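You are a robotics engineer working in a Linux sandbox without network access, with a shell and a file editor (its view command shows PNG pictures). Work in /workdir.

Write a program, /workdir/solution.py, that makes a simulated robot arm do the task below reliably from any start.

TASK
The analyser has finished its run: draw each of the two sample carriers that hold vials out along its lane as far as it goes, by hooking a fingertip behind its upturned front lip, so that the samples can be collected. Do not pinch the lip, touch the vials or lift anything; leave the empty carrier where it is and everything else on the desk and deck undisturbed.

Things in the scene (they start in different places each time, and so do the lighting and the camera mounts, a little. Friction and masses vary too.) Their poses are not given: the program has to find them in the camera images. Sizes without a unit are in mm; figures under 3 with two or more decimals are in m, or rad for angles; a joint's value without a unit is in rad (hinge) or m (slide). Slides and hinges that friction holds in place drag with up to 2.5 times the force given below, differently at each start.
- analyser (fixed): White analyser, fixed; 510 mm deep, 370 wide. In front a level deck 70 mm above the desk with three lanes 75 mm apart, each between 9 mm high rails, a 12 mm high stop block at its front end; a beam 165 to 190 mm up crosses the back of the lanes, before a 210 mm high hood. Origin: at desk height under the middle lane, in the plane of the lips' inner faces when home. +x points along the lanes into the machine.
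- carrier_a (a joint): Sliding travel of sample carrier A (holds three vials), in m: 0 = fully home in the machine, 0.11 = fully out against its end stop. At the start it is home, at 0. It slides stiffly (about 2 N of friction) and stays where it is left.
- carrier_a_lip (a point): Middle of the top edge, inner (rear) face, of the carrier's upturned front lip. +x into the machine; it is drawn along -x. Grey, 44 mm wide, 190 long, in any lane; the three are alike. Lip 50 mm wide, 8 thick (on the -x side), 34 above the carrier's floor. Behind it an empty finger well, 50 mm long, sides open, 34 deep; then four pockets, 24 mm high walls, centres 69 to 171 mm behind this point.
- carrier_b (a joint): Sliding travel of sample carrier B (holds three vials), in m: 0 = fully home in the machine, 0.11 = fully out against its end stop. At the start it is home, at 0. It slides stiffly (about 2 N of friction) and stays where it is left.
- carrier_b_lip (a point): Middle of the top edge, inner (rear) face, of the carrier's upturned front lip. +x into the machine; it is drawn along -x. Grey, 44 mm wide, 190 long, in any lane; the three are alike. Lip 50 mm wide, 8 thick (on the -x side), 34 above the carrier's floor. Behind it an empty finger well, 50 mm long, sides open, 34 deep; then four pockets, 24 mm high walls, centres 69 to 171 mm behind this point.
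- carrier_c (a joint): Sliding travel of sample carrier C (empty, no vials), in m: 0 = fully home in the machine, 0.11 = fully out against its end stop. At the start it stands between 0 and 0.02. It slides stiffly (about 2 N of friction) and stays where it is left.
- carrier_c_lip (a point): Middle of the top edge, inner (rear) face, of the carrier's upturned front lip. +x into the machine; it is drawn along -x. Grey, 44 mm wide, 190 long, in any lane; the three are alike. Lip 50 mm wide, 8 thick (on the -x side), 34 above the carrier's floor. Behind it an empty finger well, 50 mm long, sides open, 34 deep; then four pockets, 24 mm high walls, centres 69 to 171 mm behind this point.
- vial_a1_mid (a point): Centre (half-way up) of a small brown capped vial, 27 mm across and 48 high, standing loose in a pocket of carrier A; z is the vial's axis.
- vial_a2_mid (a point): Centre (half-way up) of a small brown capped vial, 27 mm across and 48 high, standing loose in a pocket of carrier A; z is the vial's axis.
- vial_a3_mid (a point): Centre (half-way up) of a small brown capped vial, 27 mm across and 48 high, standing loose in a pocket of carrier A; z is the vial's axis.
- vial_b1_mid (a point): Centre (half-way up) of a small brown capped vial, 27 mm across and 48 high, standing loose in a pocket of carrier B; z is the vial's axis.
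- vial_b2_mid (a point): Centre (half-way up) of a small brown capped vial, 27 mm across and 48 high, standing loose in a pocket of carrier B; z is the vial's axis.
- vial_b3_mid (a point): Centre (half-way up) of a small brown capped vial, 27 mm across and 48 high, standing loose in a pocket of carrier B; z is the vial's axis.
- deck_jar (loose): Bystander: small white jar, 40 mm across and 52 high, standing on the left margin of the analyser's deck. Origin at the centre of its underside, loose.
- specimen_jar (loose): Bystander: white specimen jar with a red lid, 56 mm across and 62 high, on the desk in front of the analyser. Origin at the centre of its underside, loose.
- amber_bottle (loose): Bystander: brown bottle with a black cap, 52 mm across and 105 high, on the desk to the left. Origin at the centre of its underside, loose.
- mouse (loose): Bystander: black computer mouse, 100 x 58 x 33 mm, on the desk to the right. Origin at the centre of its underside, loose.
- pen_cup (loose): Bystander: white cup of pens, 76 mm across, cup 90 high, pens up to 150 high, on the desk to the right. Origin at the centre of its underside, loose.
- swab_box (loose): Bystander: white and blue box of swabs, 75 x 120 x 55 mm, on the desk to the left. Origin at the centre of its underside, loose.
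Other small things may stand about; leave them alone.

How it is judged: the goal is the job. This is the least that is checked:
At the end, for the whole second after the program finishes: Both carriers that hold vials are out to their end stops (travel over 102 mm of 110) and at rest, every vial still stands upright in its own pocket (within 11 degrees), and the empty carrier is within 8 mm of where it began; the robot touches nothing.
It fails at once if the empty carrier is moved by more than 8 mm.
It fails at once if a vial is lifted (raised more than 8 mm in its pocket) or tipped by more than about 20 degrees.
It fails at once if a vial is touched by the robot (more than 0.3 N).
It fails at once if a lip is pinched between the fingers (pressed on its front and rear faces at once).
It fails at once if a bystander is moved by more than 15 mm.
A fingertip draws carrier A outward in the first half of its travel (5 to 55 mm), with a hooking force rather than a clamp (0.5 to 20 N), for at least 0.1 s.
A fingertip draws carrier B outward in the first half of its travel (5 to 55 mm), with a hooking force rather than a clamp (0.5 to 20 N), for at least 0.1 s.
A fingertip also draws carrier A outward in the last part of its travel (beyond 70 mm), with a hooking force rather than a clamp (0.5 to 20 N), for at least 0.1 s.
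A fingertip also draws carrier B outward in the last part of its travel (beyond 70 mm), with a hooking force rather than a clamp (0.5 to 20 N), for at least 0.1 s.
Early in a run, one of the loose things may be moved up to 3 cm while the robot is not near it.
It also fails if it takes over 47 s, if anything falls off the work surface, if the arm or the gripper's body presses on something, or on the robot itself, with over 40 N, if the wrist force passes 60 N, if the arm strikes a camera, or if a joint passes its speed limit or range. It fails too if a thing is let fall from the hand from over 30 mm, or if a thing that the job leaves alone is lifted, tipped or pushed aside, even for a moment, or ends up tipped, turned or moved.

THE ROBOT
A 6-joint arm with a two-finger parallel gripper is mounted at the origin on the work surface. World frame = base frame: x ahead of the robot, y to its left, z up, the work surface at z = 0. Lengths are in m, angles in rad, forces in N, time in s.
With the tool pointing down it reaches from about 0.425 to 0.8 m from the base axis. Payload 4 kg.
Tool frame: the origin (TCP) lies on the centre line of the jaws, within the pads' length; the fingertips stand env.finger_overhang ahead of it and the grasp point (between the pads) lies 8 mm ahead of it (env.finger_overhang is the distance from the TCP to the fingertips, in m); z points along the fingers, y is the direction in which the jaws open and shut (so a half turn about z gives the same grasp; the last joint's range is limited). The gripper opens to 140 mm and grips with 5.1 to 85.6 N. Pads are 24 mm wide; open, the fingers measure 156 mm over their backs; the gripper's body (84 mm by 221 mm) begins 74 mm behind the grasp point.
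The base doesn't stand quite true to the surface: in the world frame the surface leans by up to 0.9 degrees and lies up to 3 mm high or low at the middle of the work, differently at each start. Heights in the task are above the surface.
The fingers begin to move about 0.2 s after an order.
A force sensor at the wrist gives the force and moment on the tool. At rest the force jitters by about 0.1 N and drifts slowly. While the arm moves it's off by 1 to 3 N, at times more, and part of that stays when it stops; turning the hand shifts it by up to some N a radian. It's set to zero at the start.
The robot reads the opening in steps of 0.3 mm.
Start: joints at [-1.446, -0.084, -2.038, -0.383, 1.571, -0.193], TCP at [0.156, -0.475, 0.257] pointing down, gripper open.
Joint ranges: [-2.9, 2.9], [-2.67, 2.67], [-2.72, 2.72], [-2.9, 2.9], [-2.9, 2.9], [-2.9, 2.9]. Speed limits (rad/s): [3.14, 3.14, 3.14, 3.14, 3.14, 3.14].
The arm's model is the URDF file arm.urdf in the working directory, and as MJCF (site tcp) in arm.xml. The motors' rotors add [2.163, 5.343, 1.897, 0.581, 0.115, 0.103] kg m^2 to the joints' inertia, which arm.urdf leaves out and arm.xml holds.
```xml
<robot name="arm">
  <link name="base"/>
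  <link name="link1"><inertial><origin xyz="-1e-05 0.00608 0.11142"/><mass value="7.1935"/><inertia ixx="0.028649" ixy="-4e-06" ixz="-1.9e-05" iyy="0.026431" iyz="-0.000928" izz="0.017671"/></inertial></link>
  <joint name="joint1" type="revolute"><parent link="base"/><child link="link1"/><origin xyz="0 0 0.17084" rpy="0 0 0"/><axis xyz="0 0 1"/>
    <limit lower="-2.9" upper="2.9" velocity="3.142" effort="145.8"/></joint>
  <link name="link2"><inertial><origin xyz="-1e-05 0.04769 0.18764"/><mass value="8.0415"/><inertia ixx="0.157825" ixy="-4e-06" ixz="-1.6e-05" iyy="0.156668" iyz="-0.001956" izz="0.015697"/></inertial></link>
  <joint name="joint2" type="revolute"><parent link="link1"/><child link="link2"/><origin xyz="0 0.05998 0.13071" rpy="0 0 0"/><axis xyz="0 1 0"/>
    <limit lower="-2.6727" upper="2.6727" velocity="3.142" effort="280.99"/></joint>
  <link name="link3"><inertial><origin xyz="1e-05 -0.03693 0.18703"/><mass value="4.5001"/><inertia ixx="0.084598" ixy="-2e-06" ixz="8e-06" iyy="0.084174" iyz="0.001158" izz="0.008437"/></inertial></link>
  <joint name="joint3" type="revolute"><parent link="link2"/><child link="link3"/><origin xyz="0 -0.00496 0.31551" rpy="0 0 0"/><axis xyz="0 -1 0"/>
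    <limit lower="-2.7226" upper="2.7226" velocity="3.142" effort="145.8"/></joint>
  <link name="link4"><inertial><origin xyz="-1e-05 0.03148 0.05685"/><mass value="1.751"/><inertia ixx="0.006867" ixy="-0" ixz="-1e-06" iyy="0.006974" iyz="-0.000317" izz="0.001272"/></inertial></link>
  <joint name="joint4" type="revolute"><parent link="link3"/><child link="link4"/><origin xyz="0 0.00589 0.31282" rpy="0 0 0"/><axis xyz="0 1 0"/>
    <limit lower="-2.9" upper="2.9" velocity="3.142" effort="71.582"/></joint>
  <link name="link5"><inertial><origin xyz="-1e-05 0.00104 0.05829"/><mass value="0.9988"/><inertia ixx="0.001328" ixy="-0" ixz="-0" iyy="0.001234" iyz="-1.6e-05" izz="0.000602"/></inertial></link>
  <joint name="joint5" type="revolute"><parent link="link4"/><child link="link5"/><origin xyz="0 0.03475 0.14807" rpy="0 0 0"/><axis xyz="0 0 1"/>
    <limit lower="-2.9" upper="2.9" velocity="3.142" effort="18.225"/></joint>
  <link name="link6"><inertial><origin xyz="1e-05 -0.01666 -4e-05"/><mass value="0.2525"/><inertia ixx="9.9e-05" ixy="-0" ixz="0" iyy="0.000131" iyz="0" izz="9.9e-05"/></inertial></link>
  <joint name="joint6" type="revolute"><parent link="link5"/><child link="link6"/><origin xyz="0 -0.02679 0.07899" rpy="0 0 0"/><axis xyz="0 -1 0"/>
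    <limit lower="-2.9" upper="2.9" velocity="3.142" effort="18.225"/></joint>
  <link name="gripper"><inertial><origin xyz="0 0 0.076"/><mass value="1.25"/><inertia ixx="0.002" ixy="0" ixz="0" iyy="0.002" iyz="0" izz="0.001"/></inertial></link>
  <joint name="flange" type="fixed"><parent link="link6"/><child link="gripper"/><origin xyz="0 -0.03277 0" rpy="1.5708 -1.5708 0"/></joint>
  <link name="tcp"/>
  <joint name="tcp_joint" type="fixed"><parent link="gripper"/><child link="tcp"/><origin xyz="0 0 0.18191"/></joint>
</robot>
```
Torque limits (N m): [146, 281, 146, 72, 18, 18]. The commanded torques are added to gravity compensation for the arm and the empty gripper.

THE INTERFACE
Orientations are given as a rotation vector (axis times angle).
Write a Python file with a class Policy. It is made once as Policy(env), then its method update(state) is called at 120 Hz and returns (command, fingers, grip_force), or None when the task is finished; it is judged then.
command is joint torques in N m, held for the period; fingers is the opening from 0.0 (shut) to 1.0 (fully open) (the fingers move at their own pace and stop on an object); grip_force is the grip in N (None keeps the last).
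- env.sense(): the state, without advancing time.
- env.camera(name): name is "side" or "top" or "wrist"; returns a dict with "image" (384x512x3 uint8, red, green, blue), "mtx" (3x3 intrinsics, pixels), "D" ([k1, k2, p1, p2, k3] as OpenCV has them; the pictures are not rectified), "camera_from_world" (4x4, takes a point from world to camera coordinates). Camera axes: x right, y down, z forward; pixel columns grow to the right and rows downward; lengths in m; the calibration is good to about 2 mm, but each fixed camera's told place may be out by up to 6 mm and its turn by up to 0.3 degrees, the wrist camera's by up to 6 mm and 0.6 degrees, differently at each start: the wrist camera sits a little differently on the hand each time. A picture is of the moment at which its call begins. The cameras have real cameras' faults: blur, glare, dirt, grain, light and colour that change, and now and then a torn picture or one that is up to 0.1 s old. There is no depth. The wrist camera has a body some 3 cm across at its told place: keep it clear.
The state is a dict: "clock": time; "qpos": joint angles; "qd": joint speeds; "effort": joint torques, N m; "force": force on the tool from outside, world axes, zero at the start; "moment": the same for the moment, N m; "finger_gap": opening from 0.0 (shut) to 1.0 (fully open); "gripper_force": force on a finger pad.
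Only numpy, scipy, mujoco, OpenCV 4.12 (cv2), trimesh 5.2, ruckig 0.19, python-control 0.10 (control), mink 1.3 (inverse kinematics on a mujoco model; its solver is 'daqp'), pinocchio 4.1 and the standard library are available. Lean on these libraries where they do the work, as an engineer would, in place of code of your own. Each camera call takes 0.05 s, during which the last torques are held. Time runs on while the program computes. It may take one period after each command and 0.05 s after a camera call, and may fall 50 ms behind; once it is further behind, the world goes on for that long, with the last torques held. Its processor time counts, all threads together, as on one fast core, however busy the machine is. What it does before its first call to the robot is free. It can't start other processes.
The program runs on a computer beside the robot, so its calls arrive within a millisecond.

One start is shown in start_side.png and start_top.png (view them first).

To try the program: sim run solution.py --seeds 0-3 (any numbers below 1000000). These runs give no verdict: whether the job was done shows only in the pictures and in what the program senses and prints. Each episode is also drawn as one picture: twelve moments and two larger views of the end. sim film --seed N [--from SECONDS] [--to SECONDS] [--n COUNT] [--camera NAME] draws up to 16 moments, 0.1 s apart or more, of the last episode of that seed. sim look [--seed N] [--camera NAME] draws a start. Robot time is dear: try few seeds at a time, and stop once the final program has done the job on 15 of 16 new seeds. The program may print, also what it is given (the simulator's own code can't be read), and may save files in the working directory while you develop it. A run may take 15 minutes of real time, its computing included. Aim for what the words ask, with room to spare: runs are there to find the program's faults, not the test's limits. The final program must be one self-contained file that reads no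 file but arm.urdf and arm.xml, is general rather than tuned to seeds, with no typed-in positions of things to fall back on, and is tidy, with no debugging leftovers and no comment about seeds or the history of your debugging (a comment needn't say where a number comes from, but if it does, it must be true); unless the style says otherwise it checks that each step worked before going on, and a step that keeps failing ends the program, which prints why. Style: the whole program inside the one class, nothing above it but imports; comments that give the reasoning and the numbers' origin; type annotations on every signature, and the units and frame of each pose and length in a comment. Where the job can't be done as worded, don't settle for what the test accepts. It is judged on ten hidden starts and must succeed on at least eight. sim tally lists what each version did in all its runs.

View /workdir/start_side.png

View /workdir/start_top.png

```bash
cd /workdir; ls -la; cat arm.xml; sim --help; nproc
```

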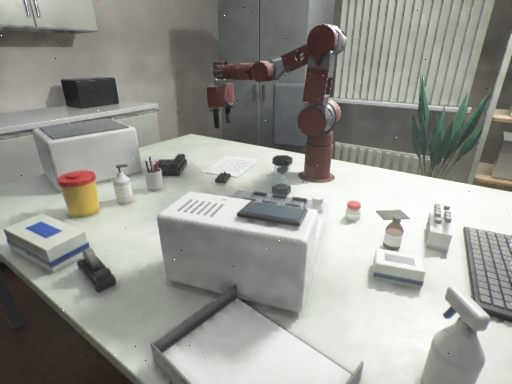

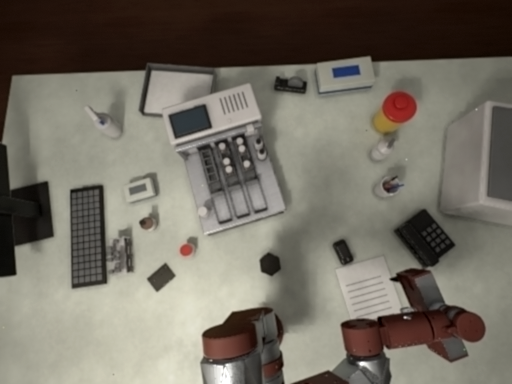

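```text
total 484
drwxr-xr-x  3 agent agent   4096 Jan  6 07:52 .
drwxr-xr-x 23 root  root    4096 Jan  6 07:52 ..
-rw-r--r--  1 agent agent   3069 Jan  1  1970 arm.urdf
-rw-r--r--  1 agent agent   2104 Jan  1  1970 arm.xml
drwxr-xr-x  2 agent agent   4096 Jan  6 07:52 pics
-rw-r--r--  1 agent agent 260021 Jan  1  1970 start_side.png
-rw-r--r--  1 agent agent 212710 Jan  1  1970 start_top.png
<mujoco model="arm">
  <compiler angle="radian" eulerseq="XYZ"/>
  <worldbody>
    <body name="link1" pos="0 0 0.17084" euler="0 0 0">
      <joint name="joint1" axis="0 0 1" range="-2.9 2.9" armature="2.16"/>
      <inertial pos="-1e-05 0.00608 0.11142" mass="7.1935" fullinertia="0.028649 0.026431 0.017671 -4e-06 -1.9e-05 -0.000928"/>
      <body name="link2" pos="0 0.05998 0.13071" euler="0 0 0">
        <joint name="joint2" axis="0 1 0" range="-2.6727 2.6727" armature="5.34"/>
        <inertial pos="-1e-05 0.04769 0.18764" mass="8.0415" fullinertia="0.157825 0.156668 0.015697 -4e-06 -1.6e-05 -0.001956"/>
        <body name="link3" pos="0 -0.00496 0.31551" euler="0 0 0">
          <joint name="joint3" axis="0 -1 0" range="-2.7226 2.7226" armature="1.9"/>
          <inertial pos="1e-05 -0.03693 0.18703" mass="4.5001" fullinertia="0.084598 0.084174 0.008437 -2e-06 8e-06 0.001158"/>
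          <body name="link4" pos="0 0.00589 0.31282" euler="0 0 0">
            <joint name="joint4" axis="0 1 0" range="-2.9 2.9" armature="0.581"/>
            <inertial pos="-1e-05 0.03148 0.05685" mass="1.751" fullinertia="0.006867 0.006974 0.001272 -0 -1e-06 -0.000317"/>
            <body name="link5" pos="0 0.03475 0.14807" euler="0 0 0">
              <joint name="joint5" axis="0 0 1" range="-2.9 2.9" armature="0.115"/>
              <inertial pos="-1e-05 0.00104 0.05829" mass="0.9988" fullinertia="0.001328 0.001234 0.000602 -0 -0 -1.6e-05"/>
              <body name="link6" pos="0 -0.02679 0.07899" euler="0 0 0">
                <joint name="joint6" axis="0 -1 0" range="-2.9 2.9" armature="0.103"/>
                <inertial pos="1e-05 -0.01666 -4e-05" mass="0.2525" fullinertia="9.9e-05 0.000131 9.9e-05 -0 0 0"/>
                <body name="gripper" pos="0 -0.03277 0" euler="1.5708 -1.5708 0">
                  <inertial pos="0 0 0.076" mass="1.25" diaginertia="0.002 0.002 0.001"/>
                  <site name="tcp" pos="0 0 0.18191"/>
                </body>
              </body>
            </body>
          </body>
        </body>
      </body>
    </body>
  </worldbody>
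</mujoco>usage: sim [-h] {run,look,film,tally} ...

positional arguments:
  {run,look,film,tally}

options:
  -h, --help            show this help message and exit
4
```

```bash
cd /workdir; sim run --help; sim look --help; sim film --help; for s in 1 2 3 4; do sim look --seed $s --camera top; done; sim look --seed 1 --camera wrist; ls pics; python -c "import matplotlib; print('mpl')"
```

```text
usage: sim run [-h] [--seeds SEEDS] [--film] program

positional arguments:
  program

options:
  -h, --help     show this help message and exit
  --seeds SEEDS
  --film
usage: sim look [-h] [--seed SEED] [--camera CAMERA]

options:
  -h, --help       show this help message and exit
  --seed SEED
  --camera CAMERA
usage: sim film [-h] [--seed SEED] [--from START] [--to STOP] [--n N]
                [--camera CAMERA]

options:
  -h, --help       show this help message and exit
  --seed SEED
  --from START
  --to STOP
  --n N
  --camera CAMERA
picture: /workdir/pics/look_1.png
picture: /workdir/pics/look_2.png
picture: /workdir/pics/look_3.png
picture: /workdir/pics/look_4.png
picture: /workdir/pics/look_5.png
look_1.png
look_2.png
look_3.png
look_4.png
look_5.png
mpl
```

```bash
cd /workdir; python -c "
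import cv2,numpy as np
ims=[cv2.imread(f'pics/look_{i}.png') for i in range(1,6)]
print([i.shape for i in ims])
cv2.imwrite('m.png',np.vstack([np.hstack(ims[:2]),np.hstack(ims[2:4])]))
"
```

View /workdir/m.png

View /workdir/pics/look_5.png

```text
[(384, 512, 3), (384, 512, 3), (384, 512, 3), (384, 512, 3), (384, 512, 3)]
```

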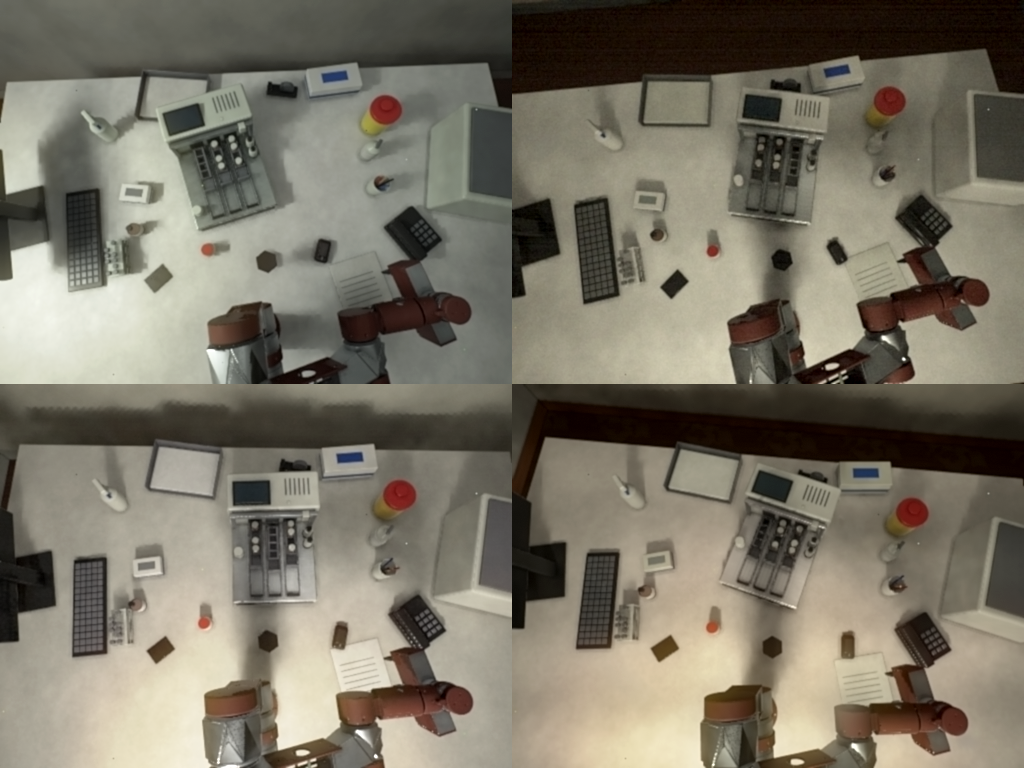

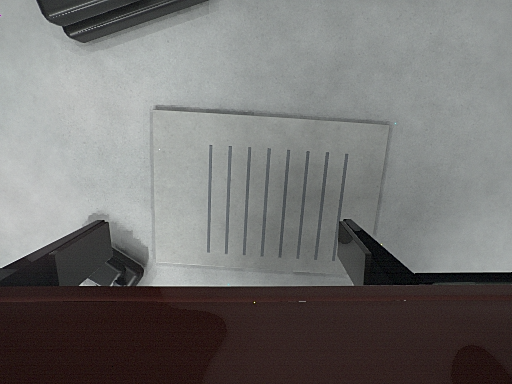

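```bash
cd /workdir; mkdir -p data; cat > grab.py <<'E'
import numpy as np, pickle, os, time
class Policy:
    def __init__(s, env):
        s.env=env
        print([a for a in dir(env) if not a.startswith('_')], env.finger_overhang)
    def update(s, st):
        d={n:s.env.camera(n) for n in ('top','wrist','side')}
        d['st']=st; d['top2']=s.env.camera('top')
        k=len([f for f in os.listdir('data') if f.startswith('g')])
        pickle.dump(d,open(f'data/g{int(time.time()*1000)}.pkl','wb'))
        return None
E
sim run grab.py --seeds 0-7; ls data; python -c "
import pickle,glob,numpy as np
np.set_printoptions(precision=4,suppress=True)
for f in sorted(glob.glob('data/g*'))[:2]:
  d=pickle.load(open(f,'rb'));print(d['st'])
  for n in ('top','wrist','side'): print(n,d[n]['mtx'],d[n]['D'],np.linalg.inv(d[n]['camera_from_world']),sep='\n')
"
```

```text
seed 0: ran (1.5 s)
  peaks (forces smoothed over 0.04 s; joint_speed as a share of its limit): {'wrist_N': 2.15, 'joint_speed': 0.04}
  printed:
    ['MotionError', 'camera', 'finger_overhang', 'sense'] 0.019
seed 1: ran (1.5 s)
  peaks (forces smoothed over 0.04 s; joint_speed as a share of its limit): {'wrist_N': 2.15, 'joint_speed': 0.04}
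  printed:
    ['MotionError', 'camera', 'finger_overhang', 'sense'] 0.019
seed 2: ran (1.5 s)
  peaks (forces smoothed over 0.04 s; joint_speed as a share of its limit): {'wrist_N': 2.16, 'joint_speed': 0.04}
  printed:
    ['MotionError', 'camera', 'finger_overhang', 'sense'] 0.019
seed 3: ran (1.5 s)
  peaks (forces smoothed over 0.04 s; joint_speed as a share of its limit): {'wrist_N': 2.17, 'joint_speed': 0.04}
  printed:
    ['MotionError', 'camera', 'finger_overhang', 'sense'] 0.019
seed 4: ran (1.5 s)
  peaks (forces smoothed over 0.04 s; joint_speed as a share of its limit): {'wrist_N': 2.16, 'joint_speed': 0.04}
  printed:
    ['MotionError', 'camera', 'finger_overhang', 'sense'] 0.019
seed 5: ran (1.5 s)
  peaks (forces smoothed over 0.04 s; joint_speed as a share of its limit): {'wrist_N': 2.15, 'joint_speed': 0.04}
  printed:
    ['MotionError', 'camera', 'finger_overhang', 'sense'] 0.019
seed 6: ran (1.5 s)
  peaks (forces smoothed over 0.04 s; joint_speed as a share of its limit): {'wrist_N': 2.16, 'joint_speed': 0.04}
  printed:
    ['MotionError', 'camera', 'finger_overhang', 'sense'] 0.019
seed 7: ran (1.5 s)
  peaks (forces smoothed over 0.04 s; joint_speed as a share of its limit): {'wrist_N': 2.15, 'joint_speed': 0.04}
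  printed:
    ['MotionError', 'camera', 'finger_overhang', 'sense'] 0.019
8 run
g1799222028924.pkl
g1799222028965.pkl
g1799222028974.pkl
g1799222029925.pkl
g1799222031770.pkl
g1799222032434.pkl
g1799222032901.pkl
g1799222033287.pkl
{'clock': 0.0, 'qpos': array([-1.4464, -0.0792, -2.0474, -0.3783,  1.5709, -0.1925]), 'qd': array([-0.0003,  0.0004,  0.0001,  0.0004, -0.0001, -0.0004]), 'effort': array([ -0.374 , -23.7366,  26.1621,  -6.393 ,  -0.0113,  -0.0067]), 'force': array([0., 0., 0.]), 'moment': array([-0.0054,  0.0008,  0.0041]), 'gripper_force': 0.0, 'finger_gap': 0.999017513882956}
top
[[279.7547   0.     256.5773]
 [  0.     279.584  195.4253]
 [  0.       0.       1.    ]]
[0. 0. 0. 0. 0.]
[[ 0.0232 -0.9821  0.1868  0.2994]
 [-0.9997 -0.0209  0.0144 -0.0138]
 [-0.0102 -0.1871 -0.9823  1.2322]
 [ 0.      0.      0.      1.    ]]
wrist
[[309.88    0.    263.3  ]
 [  0.    309.456 194.42 ]
 [  0.      0.      1.   ]]
[-0.0568  0.0683 -0.0002  0.0008 -0.0218]
[[-0.9501 -0.3034 -0.0718  0.1564]
 [-0.3118  0.9224  0.228  -0.5419]
 [-0.0029  0.239  -0.971   0.4099]
 [ 0.      0.      0.      1.    ]]
side
[[314.928   0.    248.756]
 [  0.    314.112 193.3  ]
 [  0.      0.      1.   ]]
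[-0.0514  0.0538 -0.0002  0.0007 -0.0175]
[[-0.6181  0.3203 -0.7179  1.3437]
 [ 0.7861  0.2503 -0.5652  0.6238]
 [-0.0013 -0.9137 -0.4065  0.5696]
 [ 0.      0.      0.      1.    ]]
{'clock': 0.0, 'qpos': array([-1.4464, -0.0792, -2.0474, -0.3783,  1.5708, -0.1925]), 'qd': array([-0.0002, -0.0003,  0.0004,  0.0002,  0.0004, -0.0005]), 'effort': array([ -0.1803, -23.4324,  26.2505,  -6.4588,  -0.0134,  -0.0329]), 'force': array([0., 0., 0.]), 'moment': array([-0.0001,  0.001 ,  0.0007]), 'gripper_force': 0.0, 'finger_gap': 0.999017513882956}
top
[[279.7547   0.     256.5773]
 [  0.     279.584  195.4253]
 [  0.       0.       1.    ]]
[0. 0. 0. 0. 0.]
[[-0.1101 -0.9726  0.2046  0.3015]
 [-0.9939  0.1095 -0.0145 -0.0046]
 [-0.0083 -0.2049 -0.9787  1.2359]
 [ 0.      0.      0.      1.    ]]
wrist
[[309.88    0.    263.3  ]
 [  0.    309.456 194.42 ]
 [  0.      0.      1.   ]]
[-0.0568  0.0683 -0.0002  0.0008 -0.0218]
[[-0.9502 -0.3033 -0.0719  0.1563]
 [-0.3117  0.9224  0.228  -0.5419]
 [-0.0029  0.239  -0.971   0.4099]
 [ 0.      0.      0.      1.    ]]
side
[[314.928   0.    248.756]
 [  0.    314.112 193.3  ]
 [  0.      0.      1.   ]]
[-0.0514  0.0538 -0.0002  0.0007 -0.0175]
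[[-0.6255  0.3408 -0.7018  1.3668]
 [ 0.7801  0.2889 -0.555   0.6144]
 [ 0.0136 -0.8946 -0.4466  0.6007]
 [ 0.      0.      0.      1.    ]]
```

```bash
cd /workdir; cat > util.py <<'E'
import pickle,glob,numpy as np,cv2,mujoco
np.set_printoptions(precision=4,suppress=True,linewidth=160)
def proj(c,P):
    T=c['camera_from_world']; Q=P.reshape(-1,3)@T[:3,:3].T+T[:3,3]
    x=Q[:,0]/Q[:,2];y=Q[:,1]/Q[:,2];k1,k2,p1,p2,k3=c['D'];r=x*x+y*y
    f=1+r*(k1+r*(k2+r*k3));K=c['mtx']
    u=x*f+2*p1*x*y+p2*(r+2*x*x);v=y*f+p1*(r+2*y*y)+2*p2*x*y
    return np.stack([K[0,0]*u+K[0,2],K[1,1]*v+K[1,2]],1).reshape(P.shape[:-1]+(2,))
def ortho(c,z,xr,yr,res,pose=(0,0,0)):
    xs=np.arange(xr[1],xr[0],-res);ys=np.arange(yr[1],yr[0],-res)
    X,Y=np.meshgrid(xs,ys,indexing='ij');co,si=np.cos(pose[2]),np.sin(pose[2])
    uv=proj(c,np.stack([pose[0]+co*X-si*Y,pose[1]+si*X+co*Y,X*0+z],-1)).astype(np.float32)
    return cv2.remap(c['image'],uv[...,0],uv[...,1],cv2.INTER_CUBIC)[...,::-1].copy()
m=mujoco.MjModel.from_xml_path('arm.xml');dd=mujoco.MjData(m)
def fk(q):
    dd.qpos[:]=q;mujoco.mj_kinematics(m,dd);T=np.eye(4);T[:3,:3]=dd.site_xmat[0].reshape(3,3);T[:3,3]=dd.site_xpos[0];return T
E
python -c "
from util import *
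o=[]
for f in sorted(glob.glob('data/g*')):
  d=pickle.load(open(f,'rb'));o.append(ortho(d['top'],.07,(.2,1.1),(-.3,.4),.0016))
T=fk(d['st']['qpos']);print(T);print(np.linalg.inv(T)@np.linalg.inv(d['wrist']['camera_from_world']))
cv2.imwrite('m.png',np.vstack([np.hstack(o[:4]),np.hstack(o[4:])]))
"
```

View /workdir/m.png

```text
[[ 0.3116 -0.9502 -0.0023  0.1552]
 [-0.95   -0.3116  0.019  -0.4703]
 [-0.0187 -0.0037 -0.9998  0.2492]
 [ 0.      0.      0.      1.    ]]
[[ 0.0002 -0.9753 -0.2208  0.0654]
 [ 1.     -0.      0.0009  0.0207]
 [-0.0008 -0.2208  0.9753 -0.162 ]
 [ 0.      0.      0.      1.    ]]
```

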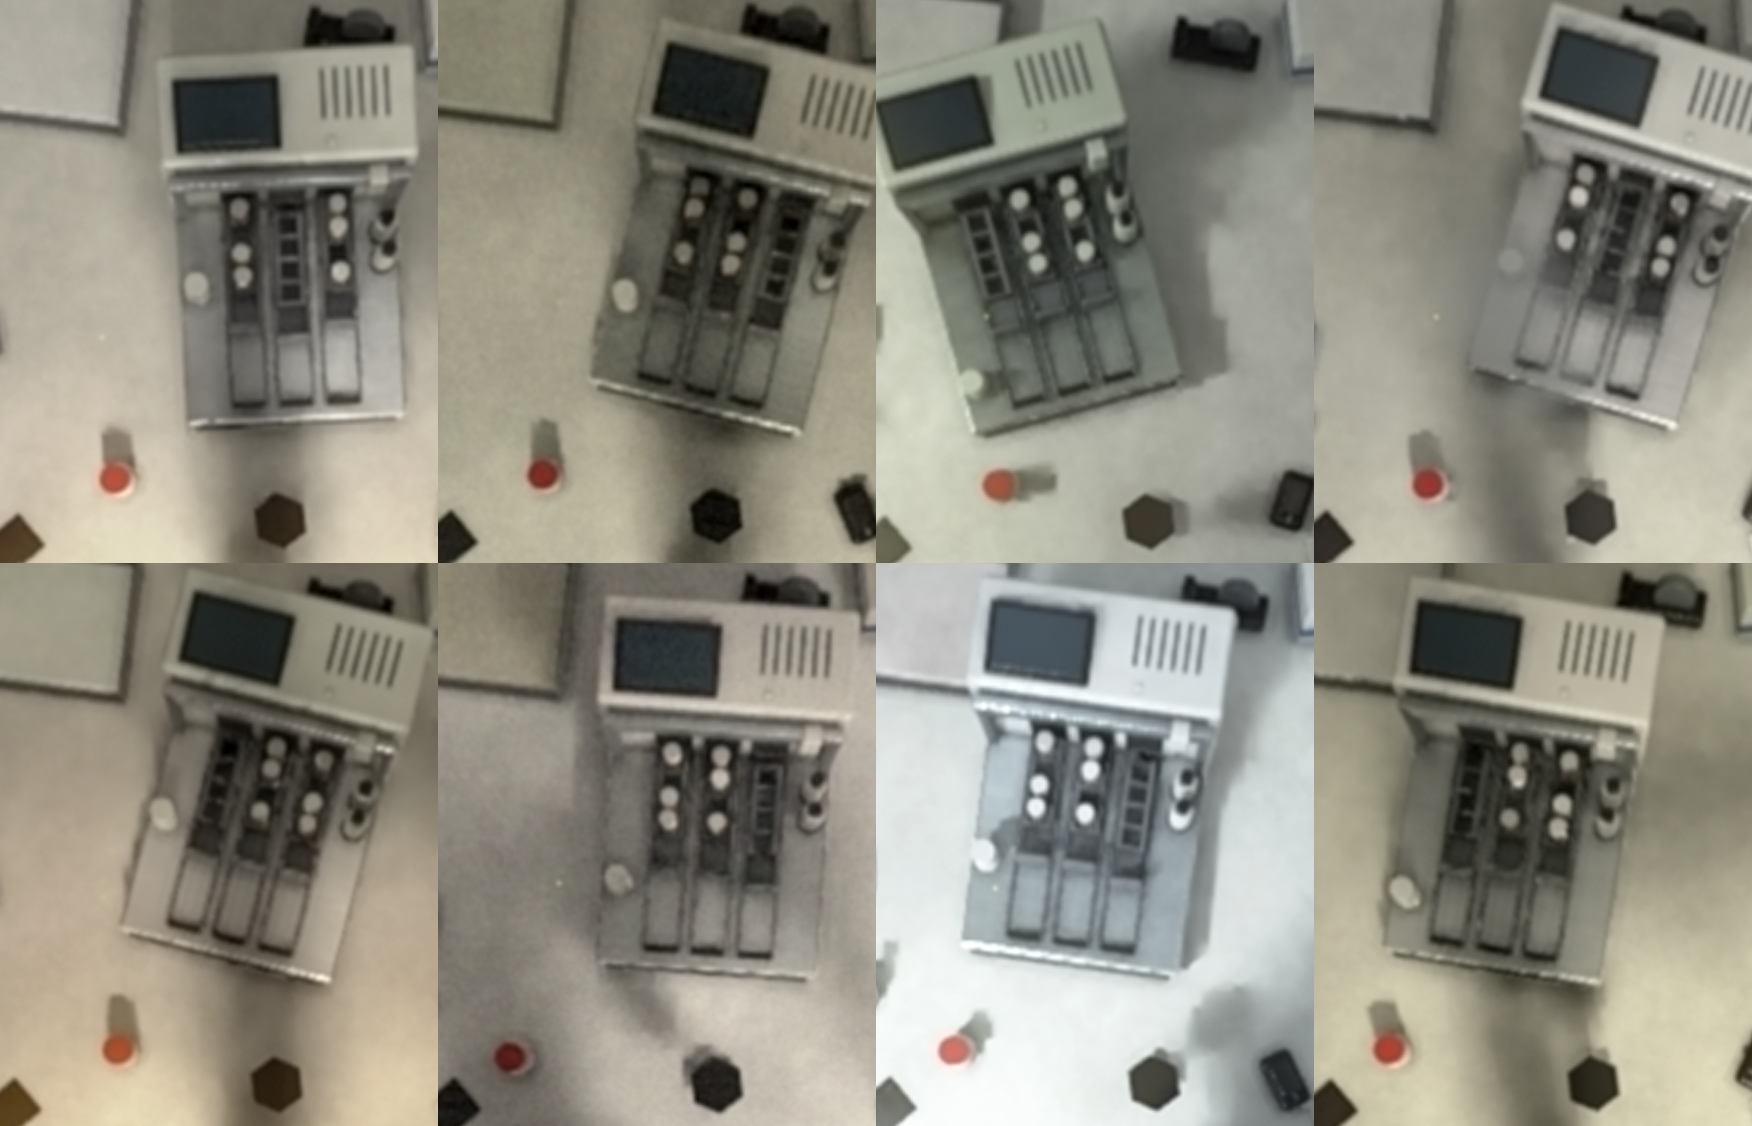

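```bash
cd /workdir; cat > explore.py <<'E'
import numpy as np, pickle, time, mujoco
from scipy.spatial.transform import Rotation as Rot
class Policy:
    def __init__(s, env):
        s.env=env; s.m=mujoco.MjModel.from_xml_path('arm.xml'); s.m.opt.gravity[:]=0; s.d=mujoco.MjData(s.m)
        s.g=s.task(); s.q=None; s.I=np.zeros(6); s.log=[]; s.views=[]; s.f=1.0
    def ik(s,p,yaw,q):
        R=Rot.from_euler('z',yaw).as_matrix()@np.diag([1,-1,-1.]); q=q.copy(); J=np.zeros((6,6))
        for i in range(50):
            s.d.qpos[:]=q; mujoco.mj_kinematics(s.m,s.d); mujoco.mj_comPos(s.m,s.d); mujoco.mj_jacSite(s.m,s.d,J[:3],J[3:],0)
            e=np.r_[p-s.d.site_xpos[0],Rot.from_matrix(R@s.d.site_xmat[0].reshape(3,3).T).as_rotvec()]
            if np.abs(e).max()<1e-6: break
            dq=np.linalg.solve(J,e); q+=dq*min(1,.2/np.abs(dq).max())
        return q
    def go(s,p,yaw,T):
        q0=s.q.copy(); q1=s.ik(np.array(p),yaw,q0); t0=s.st['clock']
        while True:
            u=min(1,(s.st['clock']-t0)/T); D=q1-q0
            s.q=q0+D*(10*u**3-15*u**4+6*u**5); s.v=D*(30*u**2-60*u**3+30*u**4)/T; s.a=D*(60*u-180*u**2+120*u**3)/T**2
            yield
            if u>=1: break
        for i in range(45): yield
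    def shot(s):
        s.views.append((s.st['qpos'].copy(),s.st['finger_gap'],s.env.camera('wrist')))
        for i in range(3): yield
    def task(s):
        top=s.env.camera('top'); yield
        yield from s.go([.56,0,.36],0,2.5); yield from s.shot()
        yield from s.go([.66,0,.36],0,.8); yield from s.shot()
        yield from s.go([.62,.08,.30],-.6,1); yield from s.shot()
        s.f=0
        yield from s.go([.62,-.08,.30],.6,1.4); yield from s.shot()
        yield from s.go([.58,0,.26],0,1); yield from s.shot()
        pickle.dump(dict(top=top,views=s.views,log=s.log),open(f'data/e{int(time.time()*1000)}.pkl','wb'))
    def update(s, st):
        s.st=st
        if s.q is None: s.q=st['qpos'].copy(); s.v=np.zeros(6); s.a=np.zeros(6)
        try: next(s.g)
        except StopIteration: return None
        s.d.qpos[:]=st['qpos']; s.d.qvel[:]=s.v; mujoco.mj_forward(s.m,s.d)
        e=s.q-st['qpos']; s.I+=e/120
        w=25; acc=s.a+w*w*e+1.8*w*(s.v-st['qd'])+w*w*4*s.I
        tau=np.zeros(6); mujoco.mj_mulM(s.m,s.d,tau,acc); tau+=s.d.qfrc_bias
        s.log.append(np.r_[st['clock'],e,s.v,tau,st['force'],st['finger_gap'],st['qd']])
        return tau,s.f,20.
E
sim run explore.py --seeds 0-1; python -c "
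from util import *
import matplotlib.pyplot as plt
o=[]
for f in sorted(glob.glob('data/e*')):
  d=pickle.load(open(f,'rb'));o.append(np.hstack([d['views'][i][2]['image'][...,::-1] for i in (0,1,2)]));o.append(np.hstack([d['views'][i][2]['image'][...,::-1] for i in (3,4)]+[d['top']['image'][...,::-1]]))
cv2.imwrite('m.png',np.vstack(o))
L=np.array(d['log']);f,a=plt.subplots(5,figsize=(14,12))
for x,s in zip(a,[slice(1,7),slice(7,13),slice(13,19),slice(19,22),slice(22,23)]):x.plot(L[:,0],L[:,s]);x.grid()
a[0].legend('123456');plt.savefig('p.png')
"
```

View /workdir/m.png

View /workdir/p.png

```text
seed 0: ran (10.36 s)
  peaks (forces smoothed over 0.04 s; joint_speed as a share of its limit): {'wrist_N': 2.3, 'joint_speed': 0.62}
seed 1: ran (10.36 s)
  peaks (forces smoothed over 0.04 s; joint_speed as a share of its limit): {'wrist_N': 2.32, 'joint_speed': 0.62}
seed 0 drawn, picture: /workdir/pics/film_10_0.png
seed 1 drawn, picture: /workdir/pics/film_10_1.png
2 run
```

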